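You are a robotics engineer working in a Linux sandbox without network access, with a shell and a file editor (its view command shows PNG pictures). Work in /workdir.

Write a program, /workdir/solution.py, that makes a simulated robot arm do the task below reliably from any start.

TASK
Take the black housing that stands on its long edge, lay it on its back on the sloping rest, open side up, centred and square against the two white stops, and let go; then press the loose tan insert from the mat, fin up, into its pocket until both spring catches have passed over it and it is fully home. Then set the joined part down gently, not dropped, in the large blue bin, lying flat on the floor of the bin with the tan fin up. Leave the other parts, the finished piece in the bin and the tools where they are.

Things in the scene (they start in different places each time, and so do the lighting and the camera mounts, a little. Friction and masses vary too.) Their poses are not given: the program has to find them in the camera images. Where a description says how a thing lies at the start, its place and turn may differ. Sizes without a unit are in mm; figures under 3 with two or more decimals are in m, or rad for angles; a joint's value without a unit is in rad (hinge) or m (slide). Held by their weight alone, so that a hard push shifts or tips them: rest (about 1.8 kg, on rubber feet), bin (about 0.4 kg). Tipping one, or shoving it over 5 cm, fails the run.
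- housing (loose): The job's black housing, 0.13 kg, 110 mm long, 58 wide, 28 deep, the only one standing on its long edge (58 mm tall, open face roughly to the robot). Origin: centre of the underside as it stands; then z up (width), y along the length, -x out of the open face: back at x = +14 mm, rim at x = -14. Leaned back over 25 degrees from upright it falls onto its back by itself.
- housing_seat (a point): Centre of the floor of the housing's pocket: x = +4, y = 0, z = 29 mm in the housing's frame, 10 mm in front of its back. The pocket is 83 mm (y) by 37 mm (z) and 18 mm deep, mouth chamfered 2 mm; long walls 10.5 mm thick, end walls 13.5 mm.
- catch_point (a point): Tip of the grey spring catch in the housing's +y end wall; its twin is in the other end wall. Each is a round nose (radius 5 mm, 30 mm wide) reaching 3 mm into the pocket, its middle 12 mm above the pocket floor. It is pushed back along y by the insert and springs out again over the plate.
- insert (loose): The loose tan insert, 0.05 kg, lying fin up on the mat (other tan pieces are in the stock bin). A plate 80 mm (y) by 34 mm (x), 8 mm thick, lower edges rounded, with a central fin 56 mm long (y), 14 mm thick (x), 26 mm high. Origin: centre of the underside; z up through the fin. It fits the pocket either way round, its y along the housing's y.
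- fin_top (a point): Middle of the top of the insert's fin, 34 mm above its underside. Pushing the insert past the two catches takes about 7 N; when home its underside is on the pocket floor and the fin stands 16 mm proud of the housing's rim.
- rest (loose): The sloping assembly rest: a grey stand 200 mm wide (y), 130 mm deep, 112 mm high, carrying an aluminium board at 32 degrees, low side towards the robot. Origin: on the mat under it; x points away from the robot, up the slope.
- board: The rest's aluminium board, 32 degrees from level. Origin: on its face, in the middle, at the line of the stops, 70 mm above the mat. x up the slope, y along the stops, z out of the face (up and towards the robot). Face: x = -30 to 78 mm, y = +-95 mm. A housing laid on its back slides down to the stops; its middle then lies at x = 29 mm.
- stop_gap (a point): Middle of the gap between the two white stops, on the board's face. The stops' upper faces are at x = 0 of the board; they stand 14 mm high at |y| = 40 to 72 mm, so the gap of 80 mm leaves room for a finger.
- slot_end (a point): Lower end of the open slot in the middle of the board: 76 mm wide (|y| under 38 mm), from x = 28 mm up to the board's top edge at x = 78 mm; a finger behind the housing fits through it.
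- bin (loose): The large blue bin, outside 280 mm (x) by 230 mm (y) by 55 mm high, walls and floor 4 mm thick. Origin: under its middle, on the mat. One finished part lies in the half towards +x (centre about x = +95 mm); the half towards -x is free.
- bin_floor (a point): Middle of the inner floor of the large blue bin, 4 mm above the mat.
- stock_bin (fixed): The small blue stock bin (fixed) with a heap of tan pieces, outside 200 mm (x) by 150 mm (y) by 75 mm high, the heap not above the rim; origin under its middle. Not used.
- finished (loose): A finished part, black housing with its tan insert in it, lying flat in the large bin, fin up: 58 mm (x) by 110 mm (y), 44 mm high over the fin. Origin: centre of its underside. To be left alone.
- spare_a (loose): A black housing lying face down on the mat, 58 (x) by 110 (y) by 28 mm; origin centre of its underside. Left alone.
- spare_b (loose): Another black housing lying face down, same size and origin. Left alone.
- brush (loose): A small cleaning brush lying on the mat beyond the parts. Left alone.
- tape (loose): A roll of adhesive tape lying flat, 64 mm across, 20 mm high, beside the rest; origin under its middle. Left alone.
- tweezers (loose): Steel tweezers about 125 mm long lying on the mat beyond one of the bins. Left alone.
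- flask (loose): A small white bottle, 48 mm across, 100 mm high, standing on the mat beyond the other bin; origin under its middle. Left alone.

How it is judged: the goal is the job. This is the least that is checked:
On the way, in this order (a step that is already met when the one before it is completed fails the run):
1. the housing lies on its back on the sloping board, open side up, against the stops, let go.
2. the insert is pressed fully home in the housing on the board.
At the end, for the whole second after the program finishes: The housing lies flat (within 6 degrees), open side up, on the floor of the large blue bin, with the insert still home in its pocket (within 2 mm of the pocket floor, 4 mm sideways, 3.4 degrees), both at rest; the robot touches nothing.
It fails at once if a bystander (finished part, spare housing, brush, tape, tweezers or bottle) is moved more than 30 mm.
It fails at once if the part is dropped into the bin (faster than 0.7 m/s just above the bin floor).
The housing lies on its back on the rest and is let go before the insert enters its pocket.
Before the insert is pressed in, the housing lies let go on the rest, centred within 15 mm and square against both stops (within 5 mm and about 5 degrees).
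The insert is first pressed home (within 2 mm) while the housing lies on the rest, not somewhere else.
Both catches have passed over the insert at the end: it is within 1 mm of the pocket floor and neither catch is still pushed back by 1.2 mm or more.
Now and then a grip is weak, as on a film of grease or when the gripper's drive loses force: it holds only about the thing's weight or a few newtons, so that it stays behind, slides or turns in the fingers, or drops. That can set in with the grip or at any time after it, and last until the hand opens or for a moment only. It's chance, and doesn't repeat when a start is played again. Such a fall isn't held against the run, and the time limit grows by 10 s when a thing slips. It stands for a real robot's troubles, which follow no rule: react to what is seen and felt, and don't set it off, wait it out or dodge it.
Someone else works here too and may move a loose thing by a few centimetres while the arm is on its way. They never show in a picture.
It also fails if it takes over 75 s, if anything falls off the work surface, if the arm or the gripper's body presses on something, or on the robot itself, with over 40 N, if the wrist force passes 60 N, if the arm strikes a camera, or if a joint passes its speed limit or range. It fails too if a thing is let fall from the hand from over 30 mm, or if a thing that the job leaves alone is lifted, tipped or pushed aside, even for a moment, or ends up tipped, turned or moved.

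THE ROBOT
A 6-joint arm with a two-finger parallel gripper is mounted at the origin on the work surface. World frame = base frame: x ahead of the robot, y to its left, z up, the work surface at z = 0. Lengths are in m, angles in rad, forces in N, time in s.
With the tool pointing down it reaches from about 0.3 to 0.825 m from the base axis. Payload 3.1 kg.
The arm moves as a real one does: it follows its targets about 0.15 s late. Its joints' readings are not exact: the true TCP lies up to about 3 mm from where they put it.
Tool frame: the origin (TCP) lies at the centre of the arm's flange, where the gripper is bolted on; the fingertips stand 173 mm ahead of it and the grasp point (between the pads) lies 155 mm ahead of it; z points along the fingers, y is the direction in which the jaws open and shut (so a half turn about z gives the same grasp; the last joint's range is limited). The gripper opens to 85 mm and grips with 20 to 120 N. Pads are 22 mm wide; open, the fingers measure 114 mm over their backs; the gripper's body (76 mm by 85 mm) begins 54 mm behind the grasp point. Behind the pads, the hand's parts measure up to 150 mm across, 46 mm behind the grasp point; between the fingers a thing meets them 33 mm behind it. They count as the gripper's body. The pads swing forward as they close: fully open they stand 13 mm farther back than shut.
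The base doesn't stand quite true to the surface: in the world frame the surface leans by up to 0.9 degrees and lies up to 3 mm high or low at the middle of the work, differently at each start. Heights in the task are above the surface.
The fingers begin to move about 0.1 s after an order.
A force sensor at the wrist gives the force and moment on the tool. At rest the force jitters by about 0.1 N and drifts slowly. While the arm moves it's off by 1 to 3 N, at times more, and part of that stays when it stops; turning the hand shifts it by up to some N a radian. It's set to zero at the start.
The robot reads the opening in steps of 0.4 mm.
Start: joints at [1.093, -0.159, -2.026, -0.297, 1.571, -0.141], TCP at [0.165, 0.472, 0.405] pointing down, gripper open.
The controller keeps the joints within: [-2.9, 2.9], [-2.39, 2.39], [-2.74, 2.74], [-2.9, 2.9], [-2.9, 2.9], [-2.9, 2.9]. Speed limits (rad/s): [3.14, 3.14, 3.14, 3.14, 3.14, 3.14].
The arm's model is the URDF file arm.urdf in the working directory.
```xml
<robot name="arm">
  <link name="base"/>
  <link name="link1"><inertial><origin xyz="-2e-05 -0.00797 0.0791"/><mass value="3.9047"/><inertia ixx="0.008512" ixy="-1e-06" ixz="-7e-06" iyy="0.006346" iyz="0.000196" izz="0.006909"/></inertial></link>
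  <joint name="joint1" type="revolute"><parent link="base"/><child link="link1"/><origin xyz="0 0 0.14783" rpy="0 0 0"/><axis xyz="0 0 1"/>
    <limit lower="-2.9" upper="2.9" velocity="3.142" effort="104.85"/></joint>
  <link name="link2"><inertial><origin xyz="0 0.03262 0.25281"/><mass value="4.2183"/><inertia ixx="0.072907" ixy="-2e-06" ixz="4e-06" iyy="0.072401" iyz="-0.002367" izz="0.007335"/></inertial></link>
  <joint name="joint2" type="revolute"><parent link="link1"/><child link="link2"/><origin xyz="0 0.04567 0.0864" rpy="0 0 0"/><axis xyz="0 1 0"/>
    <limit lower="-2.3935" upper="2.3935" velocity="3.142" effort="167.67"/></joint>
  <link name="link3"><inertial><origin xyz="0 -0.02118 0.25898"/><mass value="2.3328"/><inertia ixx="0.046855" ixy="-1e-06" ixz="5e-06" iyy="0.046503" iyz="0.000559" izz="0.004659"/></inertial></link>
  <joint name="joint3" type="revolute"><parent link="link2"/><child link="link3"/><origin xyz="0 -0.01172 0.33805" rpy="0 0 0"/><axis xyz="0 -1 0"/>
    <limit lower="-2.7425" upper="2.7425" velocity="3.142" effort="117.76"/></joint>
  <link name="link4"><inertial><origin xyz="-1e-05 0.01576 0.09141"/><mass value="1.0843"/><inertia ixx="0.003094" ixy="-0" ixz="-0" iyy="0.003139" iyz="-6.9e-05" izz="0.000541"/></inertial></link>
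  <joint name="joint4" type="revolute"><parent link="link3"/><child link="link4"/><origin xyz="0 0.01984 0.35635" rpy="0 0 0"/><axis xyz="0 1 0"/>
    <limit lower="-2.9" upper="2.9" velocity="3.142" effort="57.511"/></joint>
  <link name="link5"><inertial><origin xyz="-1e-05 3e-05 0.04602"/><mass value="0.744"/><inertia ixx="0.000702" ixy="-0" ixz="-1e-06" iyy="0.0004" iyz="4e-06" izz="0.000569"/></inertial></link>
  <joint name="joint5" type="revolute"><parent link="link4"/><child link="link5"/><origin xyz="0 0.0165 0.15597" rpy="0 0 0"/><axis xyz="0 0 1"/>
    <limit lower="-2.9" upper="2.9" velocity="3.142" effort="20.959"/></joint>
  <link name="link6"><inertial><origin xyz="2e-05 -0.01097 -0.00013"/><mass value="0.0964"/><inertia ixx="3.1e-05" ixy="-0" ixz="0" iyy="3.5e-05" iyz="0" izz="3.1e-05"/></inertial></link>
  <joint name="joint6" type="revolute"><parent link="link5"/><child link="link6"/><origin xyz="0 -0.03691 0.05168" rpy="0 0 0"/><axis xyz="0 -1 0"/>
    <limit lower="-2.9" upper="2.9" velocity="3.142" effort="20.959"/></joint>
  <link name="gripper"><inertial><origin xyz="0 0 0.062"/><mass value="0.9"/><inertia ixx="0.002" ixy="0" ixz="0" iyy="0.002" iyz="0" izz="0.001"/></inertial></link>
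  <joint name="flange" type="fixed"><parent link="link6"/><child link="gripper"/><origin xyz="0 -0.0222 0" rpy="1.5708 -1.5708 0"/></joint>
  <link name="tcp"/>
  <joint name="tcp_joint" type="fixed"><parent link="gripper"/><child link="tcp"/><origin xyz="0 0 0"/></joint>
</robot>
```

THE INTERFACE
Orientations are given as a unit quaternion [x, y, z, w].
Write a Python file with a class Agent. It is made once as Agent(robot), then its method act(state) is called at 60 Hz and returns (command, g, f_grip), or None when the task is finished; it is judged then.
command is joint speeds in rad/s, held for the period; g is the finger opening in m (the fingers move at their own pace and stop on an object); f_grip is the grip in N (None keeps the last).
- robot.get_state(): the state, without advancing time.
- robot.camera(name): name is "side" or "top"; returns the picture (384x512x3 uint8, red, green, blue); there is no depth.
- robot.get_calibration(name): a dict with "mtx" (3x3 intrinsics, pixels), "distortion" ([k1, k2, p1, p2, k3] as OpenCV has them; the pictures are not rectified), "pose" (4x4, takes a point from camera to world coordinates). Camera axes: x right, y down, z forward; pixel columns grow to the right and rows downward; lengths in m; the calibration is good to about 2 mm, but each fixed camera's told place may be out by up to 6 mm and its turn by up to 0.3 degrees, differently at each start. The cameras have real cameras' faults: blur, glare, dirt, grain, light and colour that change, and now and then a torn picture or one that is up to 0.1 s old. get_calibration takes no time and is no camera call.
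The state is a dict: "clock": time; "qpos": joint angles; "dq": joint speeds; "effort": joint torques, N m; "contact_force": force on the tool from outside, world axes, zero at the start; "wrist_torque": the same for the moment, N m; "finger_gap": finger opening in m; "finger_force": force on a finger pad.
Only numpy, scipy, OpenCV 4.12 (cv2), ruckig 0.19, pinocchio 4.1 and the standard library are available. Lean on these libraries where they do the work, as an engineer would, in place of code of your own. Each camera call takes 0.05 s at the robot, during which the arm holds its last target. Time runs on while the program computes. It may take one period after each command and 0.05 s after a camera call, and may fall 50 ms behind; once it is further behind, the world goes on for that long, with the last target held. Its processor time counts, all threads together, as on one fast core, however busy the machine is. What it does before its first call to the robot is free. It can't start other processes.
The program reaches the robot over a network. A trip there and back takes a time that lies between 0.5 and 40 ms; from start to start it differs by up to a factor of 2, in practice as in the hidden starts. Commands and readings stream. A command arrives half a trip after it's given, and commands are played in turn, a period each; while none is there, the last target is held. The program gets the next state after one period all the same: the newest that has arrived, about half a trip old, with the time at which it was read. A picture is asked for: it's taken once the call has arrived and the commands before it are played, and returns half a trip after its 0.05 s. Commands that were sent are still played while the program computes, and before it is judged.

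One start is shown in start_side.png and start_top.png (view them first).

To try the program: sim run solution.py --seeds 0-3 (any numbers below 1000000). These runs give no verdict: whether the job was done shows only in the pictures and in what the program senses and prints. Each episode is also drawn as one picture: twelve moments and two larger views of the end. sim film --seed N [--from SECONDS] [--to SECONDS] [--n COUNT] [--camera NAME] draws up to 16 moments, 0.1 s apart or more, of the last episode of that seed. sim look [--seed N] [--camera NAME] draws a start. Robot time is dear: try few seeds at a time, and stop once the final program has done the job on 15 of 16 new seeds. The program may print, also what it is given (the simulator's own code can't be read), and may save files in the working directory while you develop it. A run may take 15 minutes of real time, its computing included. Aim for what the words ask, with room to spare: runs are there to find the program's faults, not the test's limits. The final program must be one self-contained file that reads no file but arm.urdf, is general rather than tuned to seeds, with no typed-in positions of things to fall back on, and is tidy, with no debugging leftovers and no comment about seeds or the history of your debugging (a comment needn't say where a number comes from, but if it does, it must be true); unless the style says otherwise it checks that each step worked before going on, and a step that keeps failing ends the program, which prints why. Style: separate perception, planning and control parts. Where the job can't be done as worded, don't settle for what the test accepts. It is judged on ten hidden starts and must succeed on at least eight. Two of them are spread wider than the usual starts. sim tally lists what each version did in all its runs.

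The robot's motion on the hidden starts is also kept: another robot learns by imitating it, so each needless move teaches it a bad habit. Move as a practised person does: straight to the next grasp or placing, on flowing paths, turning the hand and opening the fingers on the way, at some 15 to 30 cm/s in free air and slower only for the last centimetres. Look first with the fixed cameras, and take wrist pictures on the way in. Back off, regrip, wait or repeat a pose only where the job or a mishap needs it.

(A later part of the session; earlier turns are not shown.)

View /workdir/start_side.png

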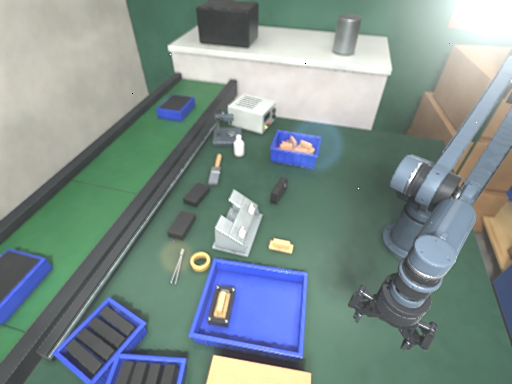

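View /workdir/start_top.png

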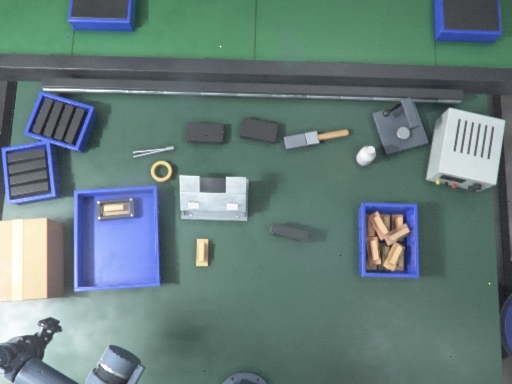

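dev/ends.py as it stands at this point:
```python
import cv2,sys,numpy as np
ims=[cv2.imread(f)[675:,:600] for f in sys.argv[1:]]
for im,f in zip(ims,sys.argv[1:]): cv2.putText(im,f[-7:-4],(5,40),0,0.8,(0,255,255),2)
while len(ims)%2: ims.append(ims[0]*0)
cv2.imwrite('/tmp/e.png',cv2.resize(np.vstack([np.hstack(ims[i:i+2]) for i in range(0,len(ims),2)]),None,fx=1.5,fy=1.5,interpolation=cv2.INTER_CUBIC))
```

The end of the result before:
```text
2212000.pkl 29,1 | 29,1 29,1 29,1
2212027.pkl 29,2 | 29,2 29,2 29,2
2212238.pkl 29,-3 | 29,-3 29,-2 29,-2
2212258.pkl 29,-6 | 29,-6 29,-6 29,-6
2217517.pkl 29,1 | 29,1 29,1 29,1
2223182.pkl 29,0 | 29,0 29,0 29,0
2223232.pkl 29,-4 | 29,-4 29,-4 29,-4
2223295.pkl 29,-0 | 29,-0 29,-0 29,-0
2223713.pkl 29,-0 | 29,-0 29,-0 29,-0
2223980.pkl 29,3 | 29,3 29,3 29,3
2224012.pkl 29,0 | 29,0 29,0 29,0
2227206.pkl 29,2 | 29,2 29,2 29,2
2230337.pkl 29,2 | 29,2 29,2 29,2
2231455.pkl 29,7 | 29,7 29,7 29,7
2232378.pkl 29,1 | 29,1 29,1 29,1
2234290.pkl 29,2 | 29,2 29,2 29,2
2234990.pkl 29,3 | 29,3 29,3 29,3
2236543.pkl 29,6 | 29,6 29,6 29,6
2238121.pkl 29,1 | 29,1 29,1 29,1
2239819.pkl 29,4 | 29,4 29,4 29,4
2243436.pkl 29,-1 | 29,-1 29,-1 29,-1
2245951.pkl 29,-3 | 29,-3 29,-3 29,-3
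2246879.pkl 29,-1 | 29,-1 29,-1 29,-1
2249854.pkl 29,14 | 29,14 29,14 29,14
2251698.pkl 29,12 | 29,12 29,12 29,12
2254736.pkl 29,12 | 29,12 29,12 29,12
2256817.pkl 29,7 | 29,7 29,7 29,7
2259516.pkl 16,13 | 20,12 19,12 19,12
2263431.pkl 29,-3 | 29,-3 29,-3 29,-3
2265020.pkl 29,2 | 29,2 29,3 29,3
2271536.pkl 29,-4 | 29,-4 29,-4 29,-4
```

```bash
cd /workdir; md5sum solution.py; sim run solution.py --seeds 614 | grep -v drawn; sim run solution.py --seeds 800-802 | grep -v drawn; python dev/ends.py $(ls -t pics/film_*_614.png | head -1) pics/film_*_80[0-2].png
```

View /tmp/e.png

```text
4f89d80e89d8c29786e0c4fb3b2bea34  solution.py
seed 614: ran (30.18 s, 1.73 s of it while the program computed)
  peaks (forces smoothed over 0.04 s; joint_speed as a share of its limit): {'wrist_N': 16.37, 'joint_speed': 0.4}
  printed:
    At 3.9 s: the housing is not seen where it was.
    Done: the joined part lies in the bin.
1 run
seed 800: ran (27.15 s, 0.87 s of it while the program computed)
  peaks (forces smoothed over 0.04 s; joint_speed as a share of its limit): {'wrist_N': 17.1, 'joint_speed': 0.46}; upsets: ['housing was moved 15 mm at 3.3 s']
  printed:
    Done: the joined part lies in the bin.
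seed 801: ran (24.78 s, 0.46 s of it while the program computed)
  peaks (forces smoothed over 0.04 s; joint_speed as a share of its limit): {'wrist_N': 17.1, 'joint_speed': 0.48}
  printed:
    Done: the joined part lies in the bin.
seed 802: ran (24.31 s, 0.46 s of it while the program computed)
  peaks (forces smoothed over 0.04 s; joint_speed as a share of its limit): {'wrist_N': 18.24, 'joint_speed': 0.49}
  printed:
    Done: the joined part lies in the bin.
3 run
```

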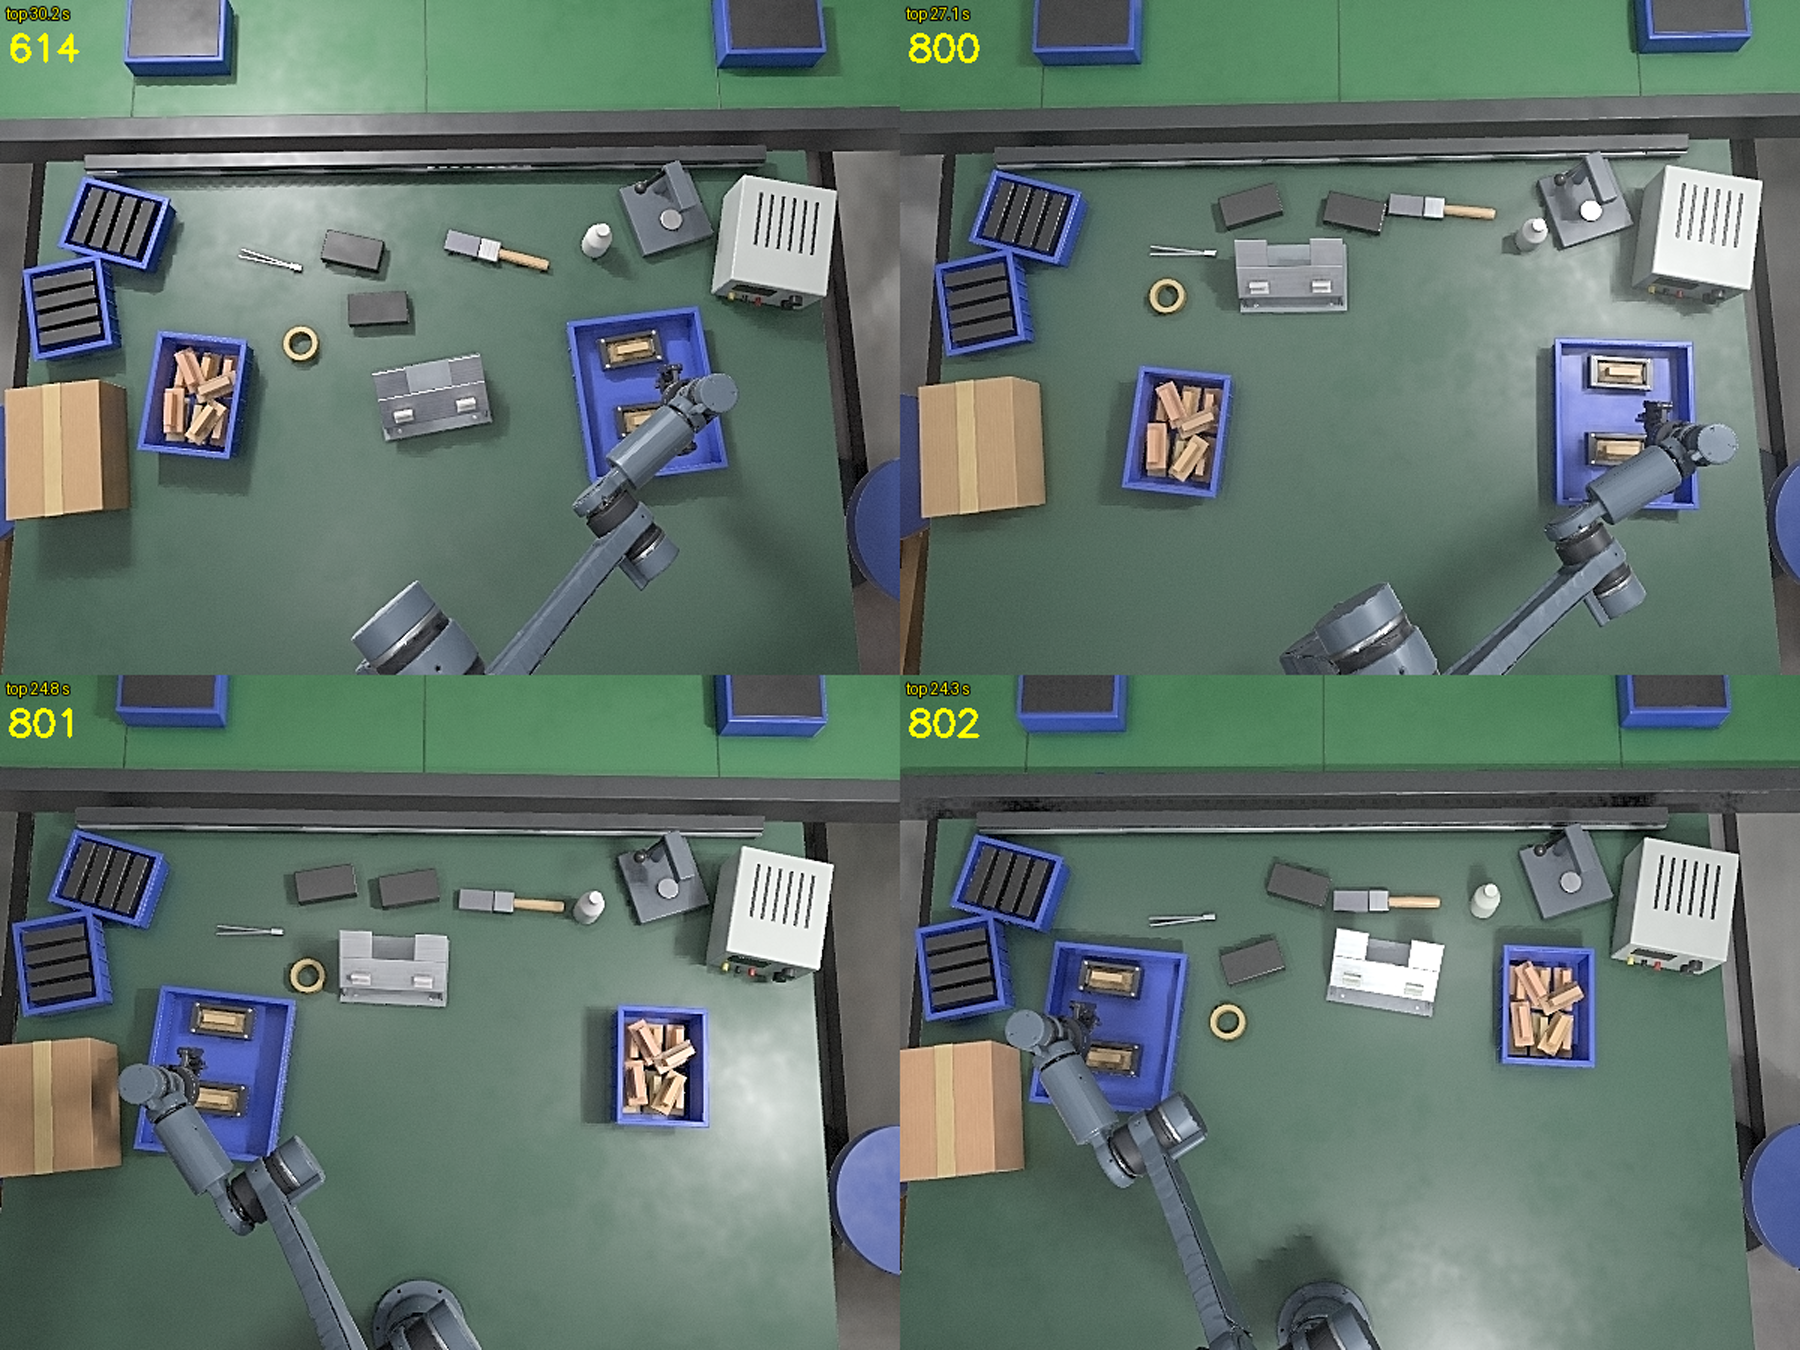

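```bash
cd /workdir; sim run solution.py --seeds 803-806 | grep -v drawn; python dev/ends.py pics/film_*_80[3-6].png
```

View /tmp/e.png

```text
seed 803: ran (25.98 s, 1.57 s of it while the program computed)
  peaks (forces smoothed over 0.04 s; joint_speed as a share of its limit): {'wrist_N': 16.36, 'joint_speed': 0.46}; upsets: ['housing was moved 28 mm at 2.4 s']
  printed:
    Done: the joined part lies in the bin.
seed 804: ran (31.02 s, 1.11 s of it while the program computed)
  peaks (forces smoothed over 0.04 s; joint_speed as a share of its limit): {'wrist_N': 19.92, 'joint_speed': 0.49}; upsets: ['housing was moved 20 mm at 2.3 s']
  printed:
    At 20.7 s: the grip went weak.
    Done: the joined part lies in the bin.
seed 805: ran (24.9 s, 0.97 s of it while the program computed)
  peaks (forces smoothed over 0.04 s; joint_speed as a share of its limit): {'wrist_N': 17.29, 'joint_speed': 0.46}
  printed:
    Done: the joined part lies in the bin.
seed 806: ran (25.94 s, 0.93 s of it while the program computed)
  peaks (forces smoothed over 0.04 s; joint_speed as a share of its limit): {'wrist_N': 20.18, 'joint_speed': 0.5}
  printed:
    Done: the joined part lies in the bin.
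4 run
```

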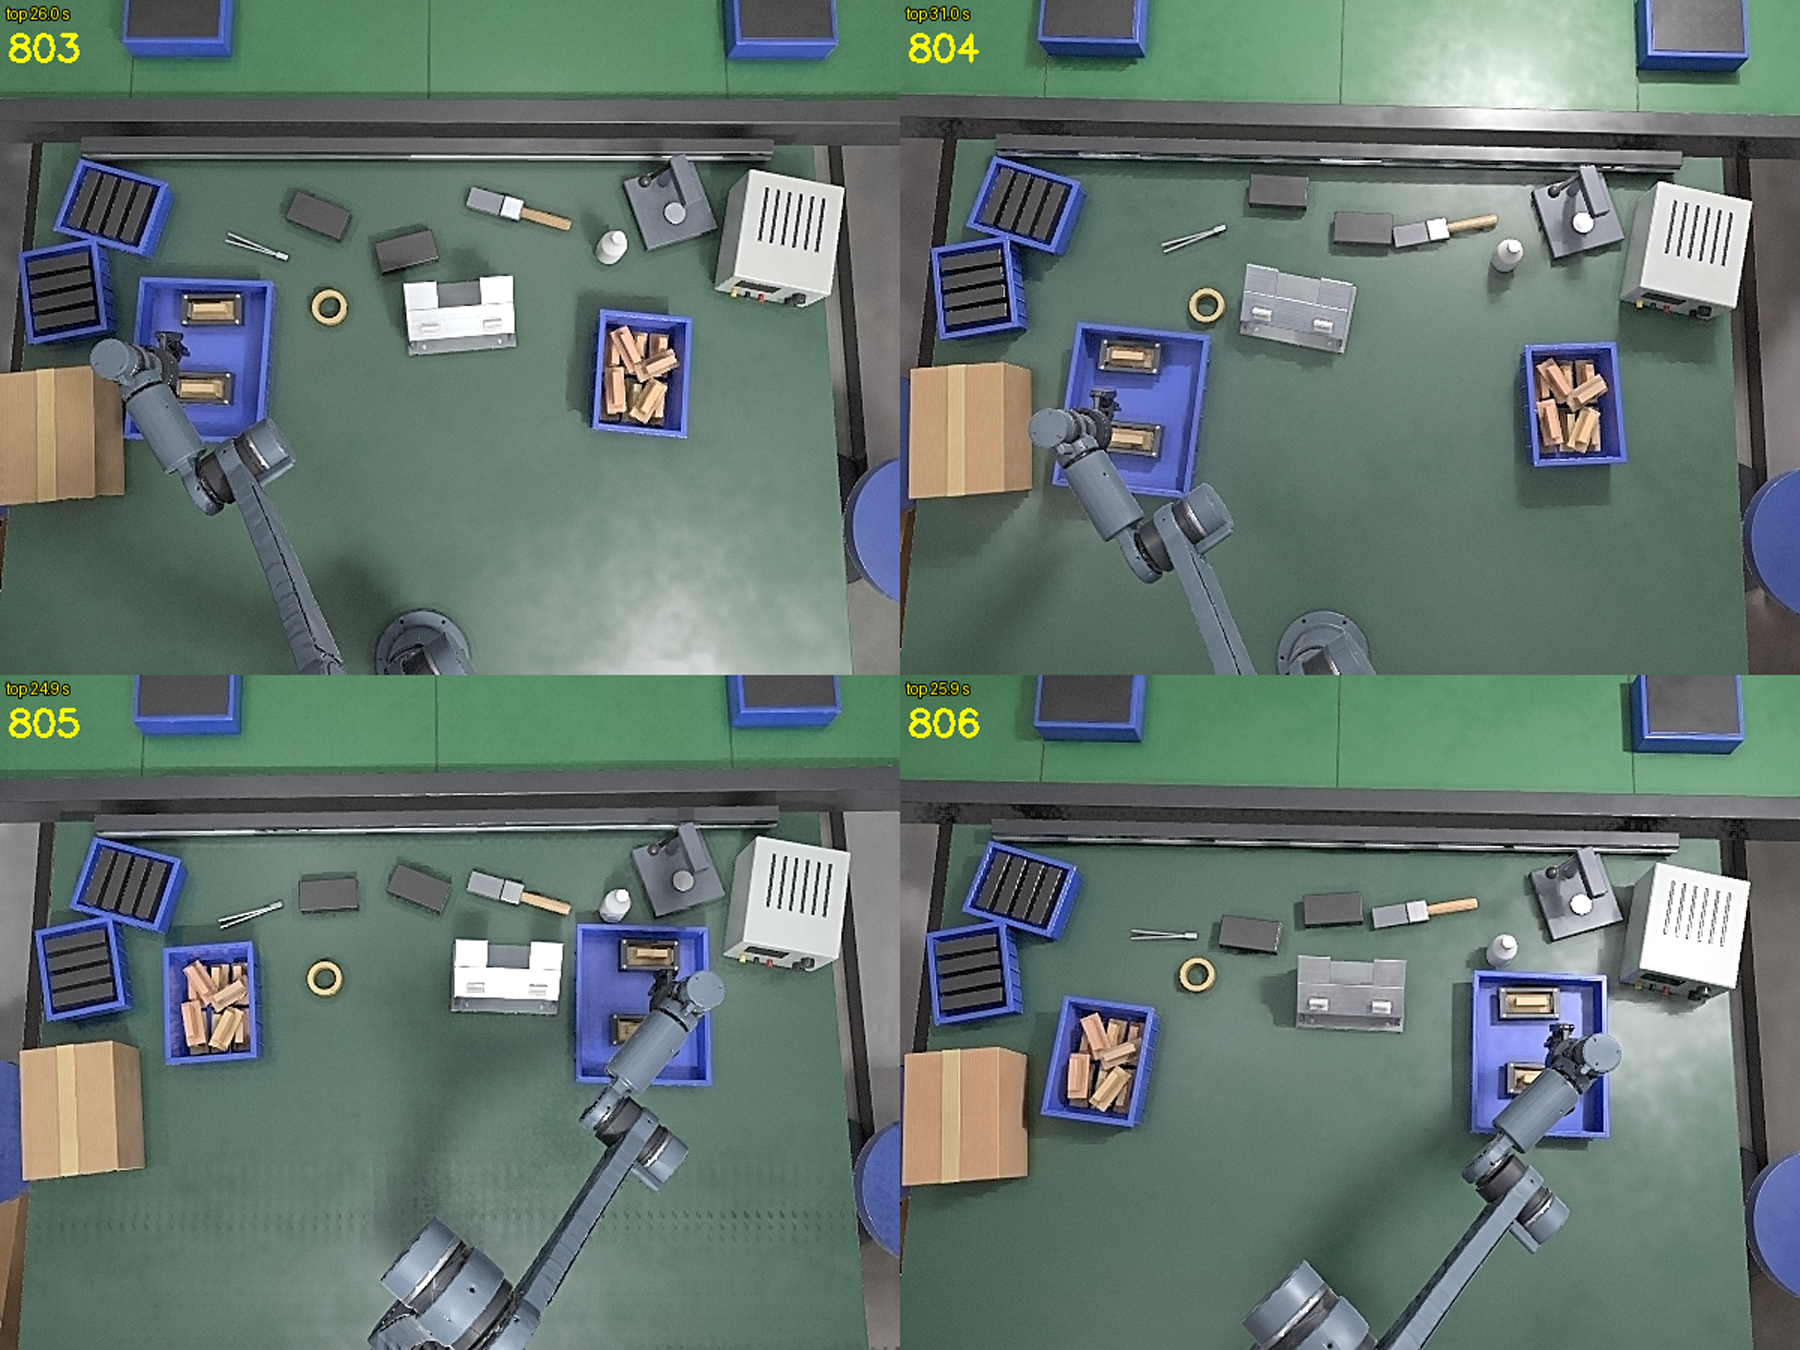

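```bash
cd /workdir; sim run solution.py --seeds 807-810 | grep -v drawn; python dev/ends.py pics/film_*_80[7-9].png pics/film_*_810.png
```

View /tmp/e.png

```text
seed 807: ran (26.22 s, 1.09 s of it while the program computed)
  peaks (forces smoothed over 0.04 s; joint_speed as a share of its limit): {'wrist_N': 19.14, 'joint_speed': 0.48}; upsets: ['housing was moved 32 mm at 3.3 s']
  printed:
    Done: the joined part lies in the bin.
seed 808: ran (29.49 s, 1.15 s of it while the program computed)
  peaks (forces smoothed over 0.04 s; joint_speed as a share of its limit): {'wrist_N': 20.63, 'joint_speed': 0.46}; upsets: ['housing was moved 28 mm at 3.2 s']
  printed:
    At 18.0 s: the insert is not yet felt to be home; pushing on it.
    Done: the joined part lies in the bin.
seed 809: ran (25.54 s, 1.18 s of it while the program computed)
  peaks (forces smoothed over 0.04 s; joint_speed as a share of its limit): {'wrist_N': 18.25, 'joint_speed': 0.48}
  printed:
    Done: the joined part lies in the bin.
seed 810: ran (24.09 s, 1.25 s of it while the program computed)
  peaks (forces smoothed over 0.04 s; joint_speed as a share of its limit): {'wrist_N': 16.96, 'joint_speed': 0.49}
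  printed:
    Done: the joined part lies in the bin.
4 run
```

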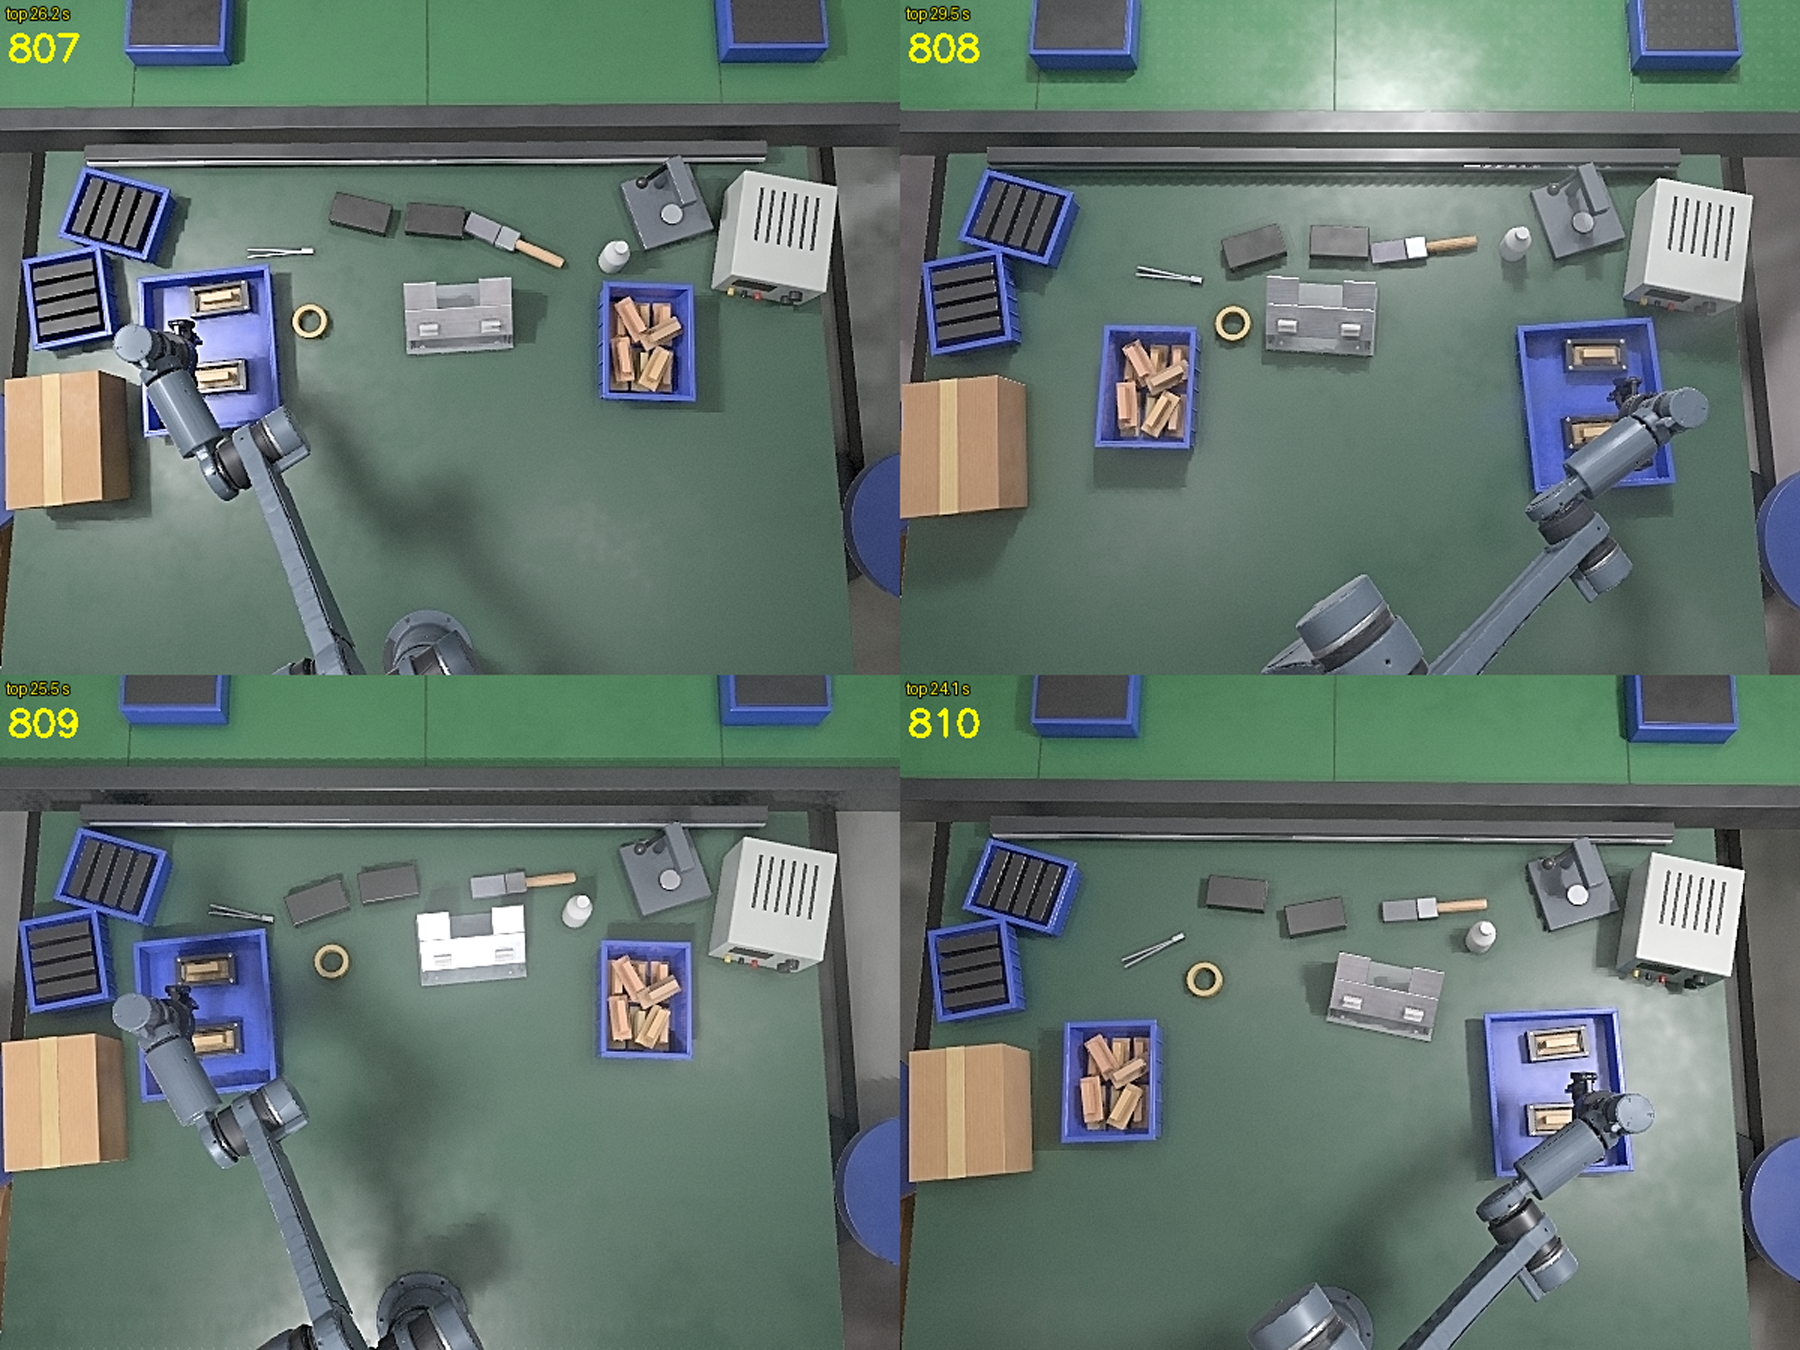

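```bash
cd /workdir; sim run solution.py --seeds 811-815 | grep -v drawn; python dev/ends.py pics/film_*_81[1-5].png; sim tally; md5sum solution.py; python - <<'E'
import cv2,glob,numpy as np
im=cv2.imread(glob.glob('/workdir/pics/film_*_808.png')[0])
a=cv2.resize(im[675+200:675+340,400:540],None,fx=5,fy=5,interpolation=cv2.INTER_CUBIC);b=cv2.resize(im[675+110:675+250,860:1000],None,fx=5,fy=5,interpolation=cv2.INTER_CUBIC)
cv2.imwrite('/tmp/k.png',np.hstack([a,b]))
E
```

View /tmp/e.png

View /tmp/k.png

```text
seed 811: ran (24.71 s, 0.86 s of it while the program computed)
  peaks (forces smoothed over 0.04 s; joint_speed as a share of its limit): {'wrist_N': 16.1, 'joint_speed': 0.46}
  printed:
    Done: the joined part lies in the bin.
seed 812: ran (24.91 s, 0.97 s of it while the program computed)
  peaks (forces smoothed over 0.04 s; joint_speed as a share of its limit): {'wrist_N': 17.03, 'joint_speed': 0.49}
  printed:
    Done: the joined part lies in the bin.
seed 813: ran (26.41 s, 1.08 s of it while the program computed)
  peaks (forces smoothed over 0.04 s; joint_speed as a share of its limit): {'wrist_N': 18.33, 'joint_speed': 0.48}; upsets: ['housing was moved 20 mm at 3.5 s']
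  printed:
    Done: the joined part lies in the bin.
seed 814: ran (25.37 s, 0.75 s of it while the program computed)
  peaks (forces smoothed over 0.04 s; joint_speed as a share of its limit): {'wrist_N': 16.0, 'joint_speed': 0.49}
  printed:
    Done: the joined part lies in the bin.
seed 815: ran (30.02 s, 1.14 s of it while the program computed)
  peaks (forces smoothed over 0.04 s; joint_speed as a share of its limit): {'wrist_N': 21.06, 'joint_speed': 0.46}
  printed:
    At 18.1 s: the insert is not yet felt to be home; pushing on it.
    Done: the joined part lies in the bin.
5 run
versions 1-25: 73 runs
version 26, dev/trial.py: 1 runs, on seeds 35; peak wrist force 16 N, highest fall 1 mm, largest shift of a thing to be left alone 0 mm
version 27, dev/trial.py: 1 runs, on seeds 301; peak wrist force 24 N, highest fall 42 mm, largest shift of a thing to be left alone 0 mm
version 28, dev/trial.py: 1 runs, on seeds 35; peak wrist force 14 N, highest fall 0 mm, largest shift of a thing to be left alone 0 mm
version 29, solution.py: 4 runs, on seeds 400-403; peak wrist force 19 N, highest fall 1 mm, largest shift of a thing to be left alone 0 mm
version 30, dev/trial.py: 1 runs, on seeds 400; peak wrist force 22 N, highest fall 1 mm, largest shift of a thing to be left alone 0 mm
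version 31, solution.py: 4 runs, on seeds 500-503; peak wrist force 21 N, highest fall 1 mm, largest shift of a thing to be left alone 0 mm
version 32, dev/trial.py: 1 runs, on seeds 501; peak wrist force 20 N, highest fall 1 mm, largest shift of a thing to be left alone 0 mm
version 33, solution.py: 16 runs, on seeds 600-615; peak wrist force 61 N, highest fall 1 mm, largest shift of a thing to be left alone 0 mm
version 34, dev/trial.py: 1 runs, on seeds 614; peak wrist force 1 N, highest fall 0 mm, largest shift of a thing to be left alone 0 mm
version 35, solution.py: 5 runs, on seeds 614,700-703; peak wrist force 20 N, highest fall 1 mm, largest shift of a thing to be left alone 0 mm
version 36, dev/trial.py: 1 runs, on seeds 614; peak wrist force 10 N, highest fall 0 mm, largest shift of a thing to be left alone 0 mm
version 37, solution.py as it stands: 17 runs, on seeds 614,800-815; peak wrist force 21 N, highest fall 1 mm, largest shift of a thing to be left alone 0 mm
4f89d80e89d8c29786e0c4fb3b2bea34  solution.py
```

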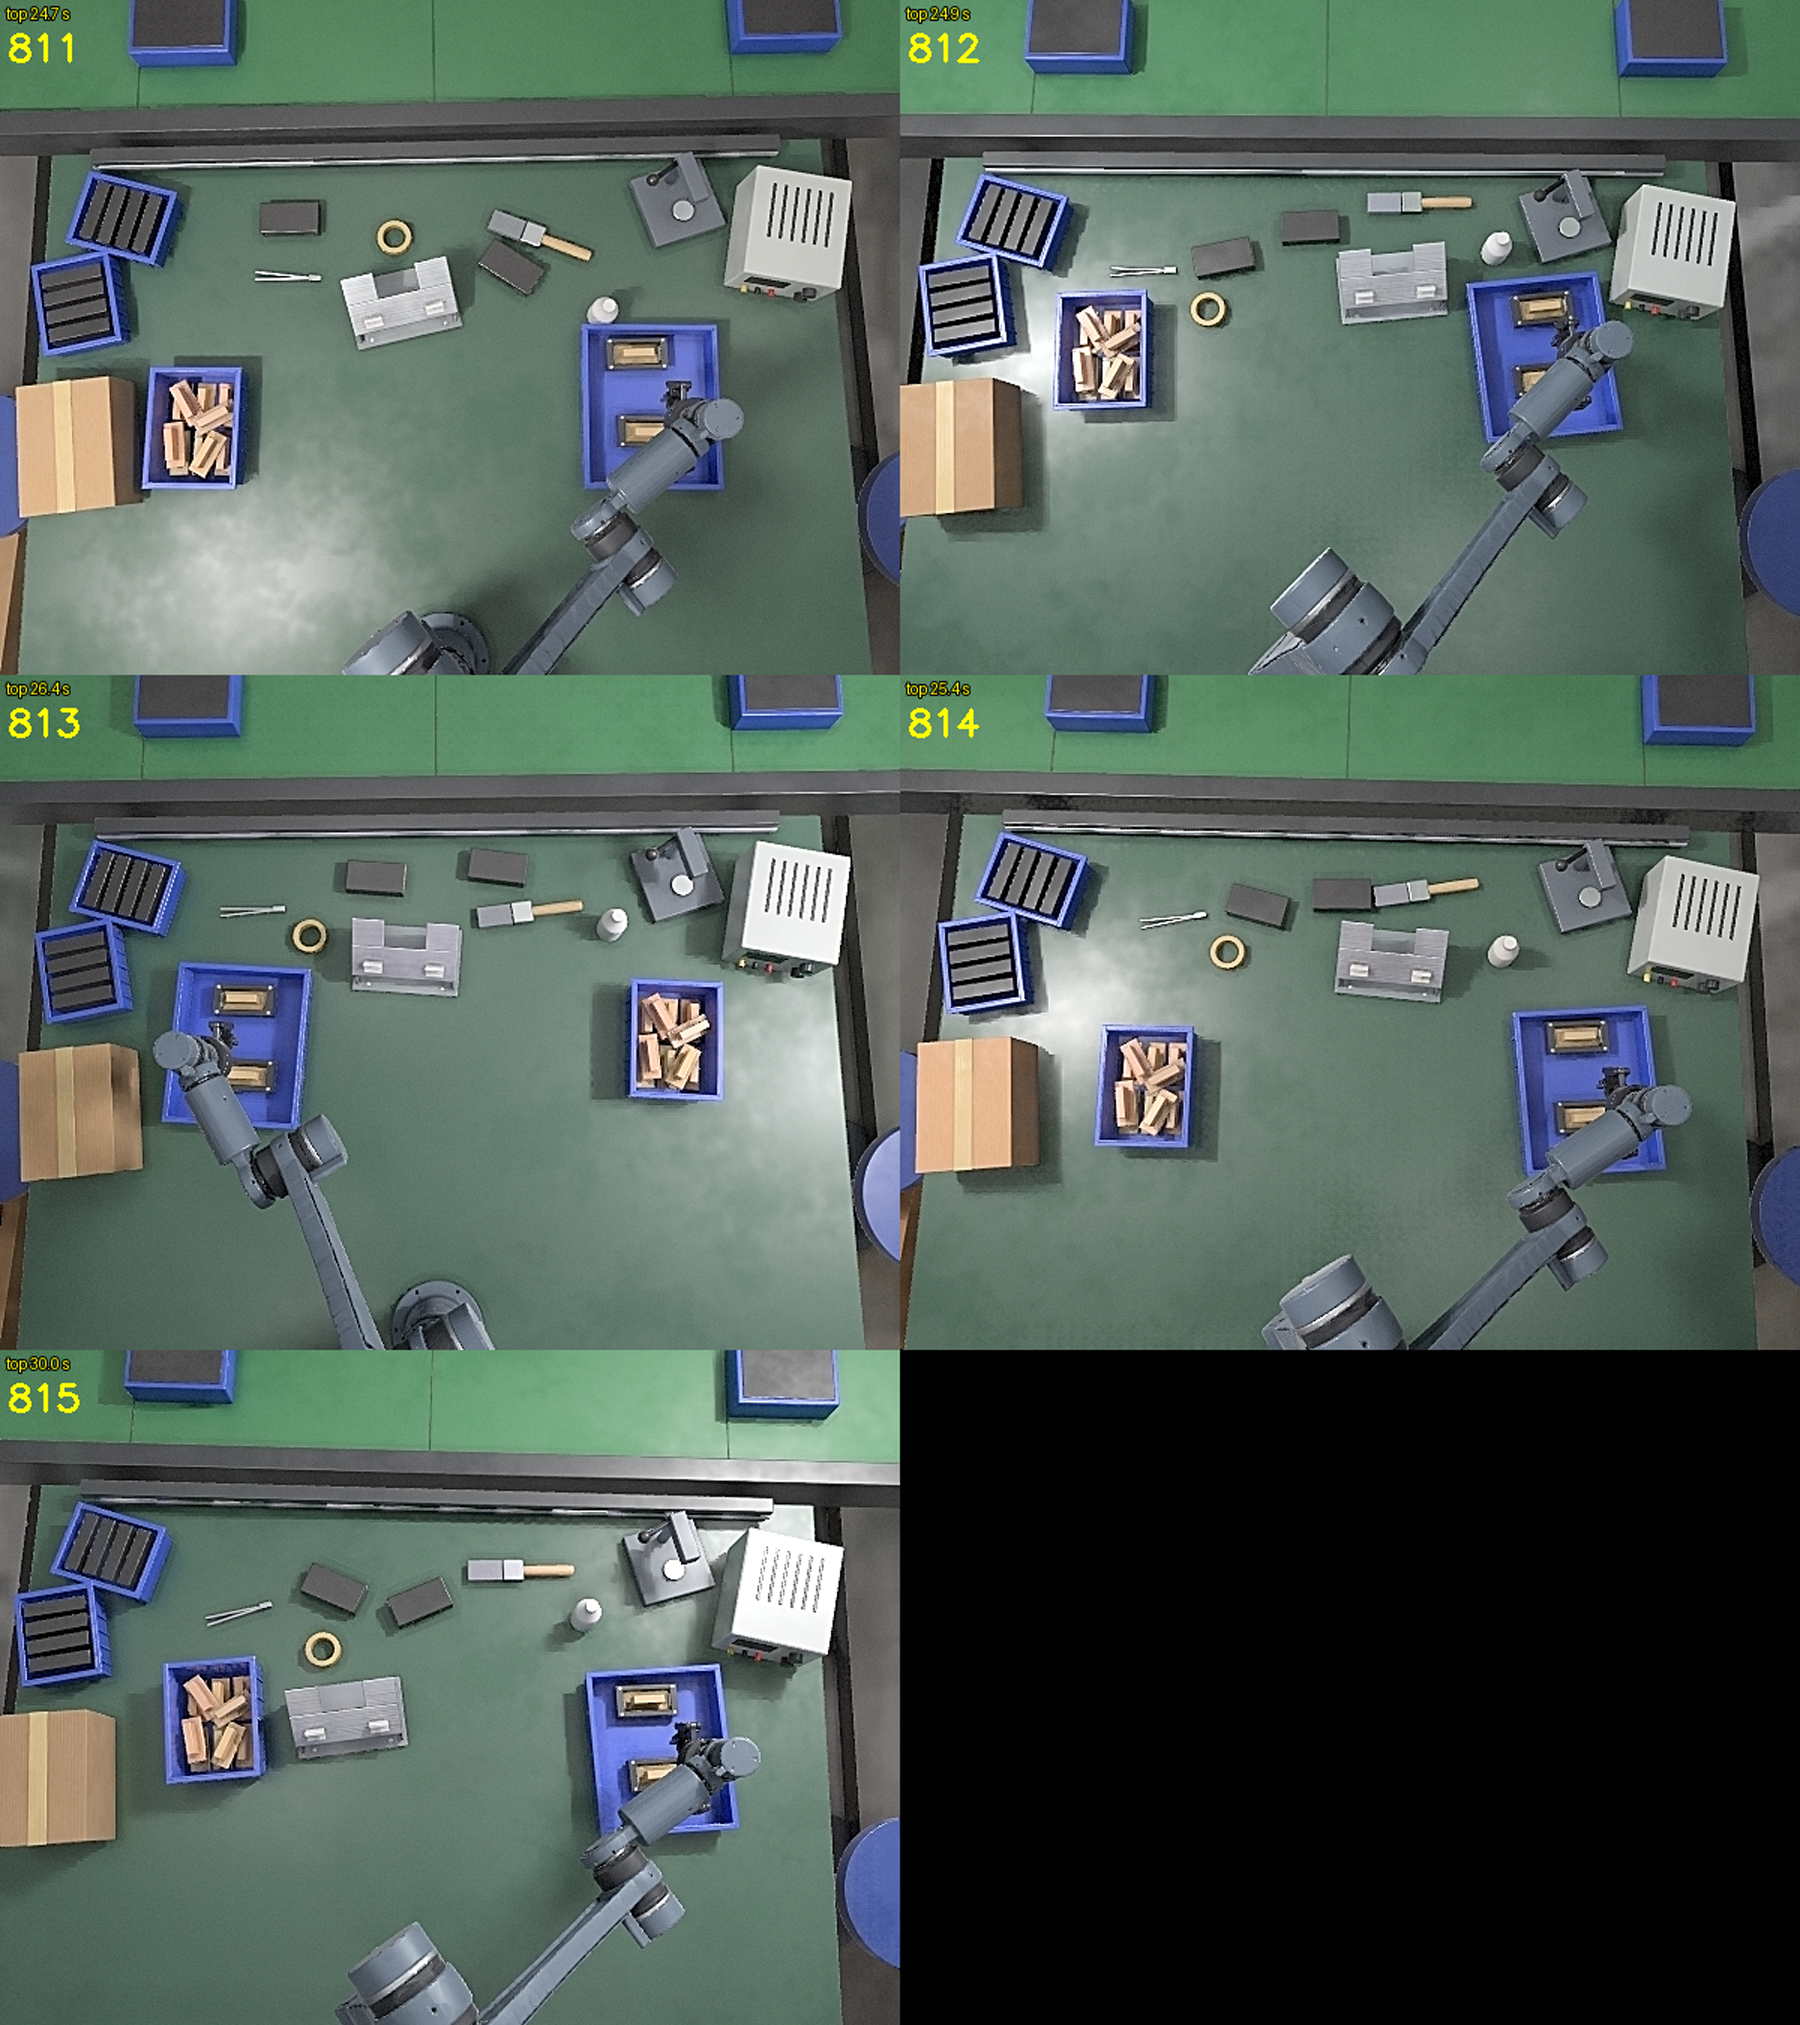

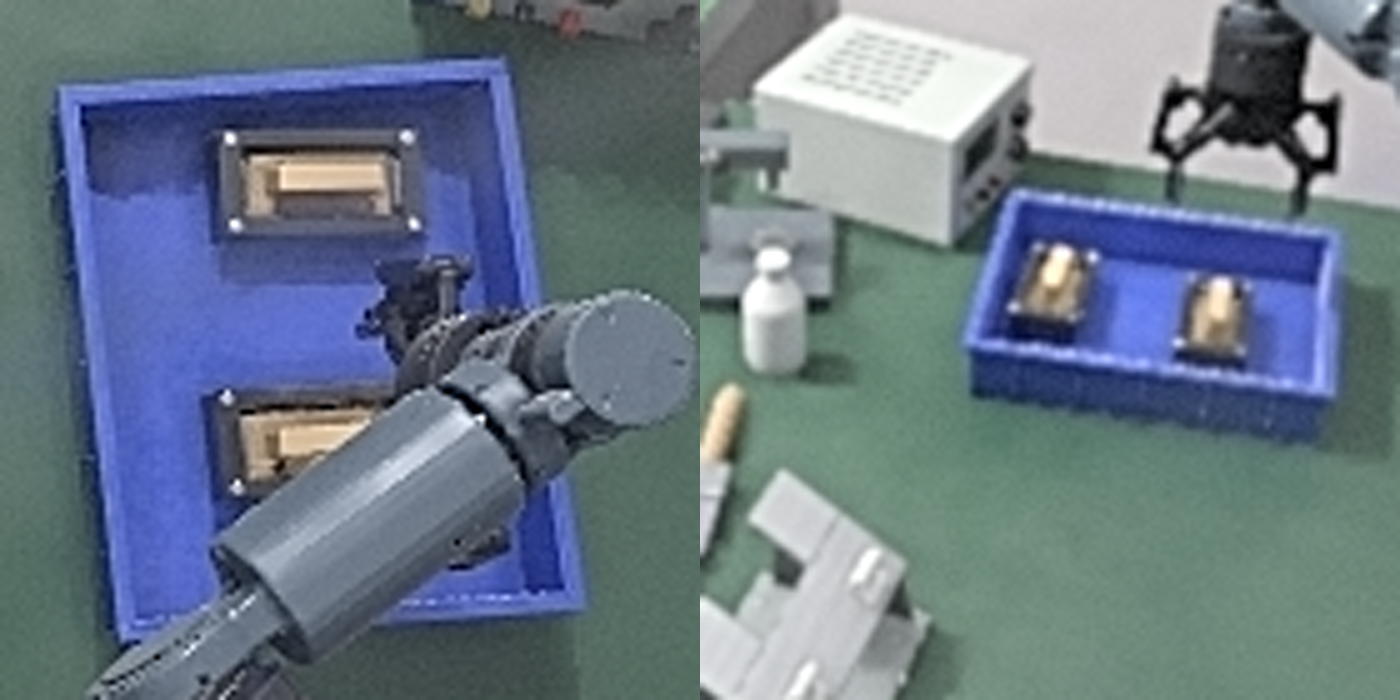

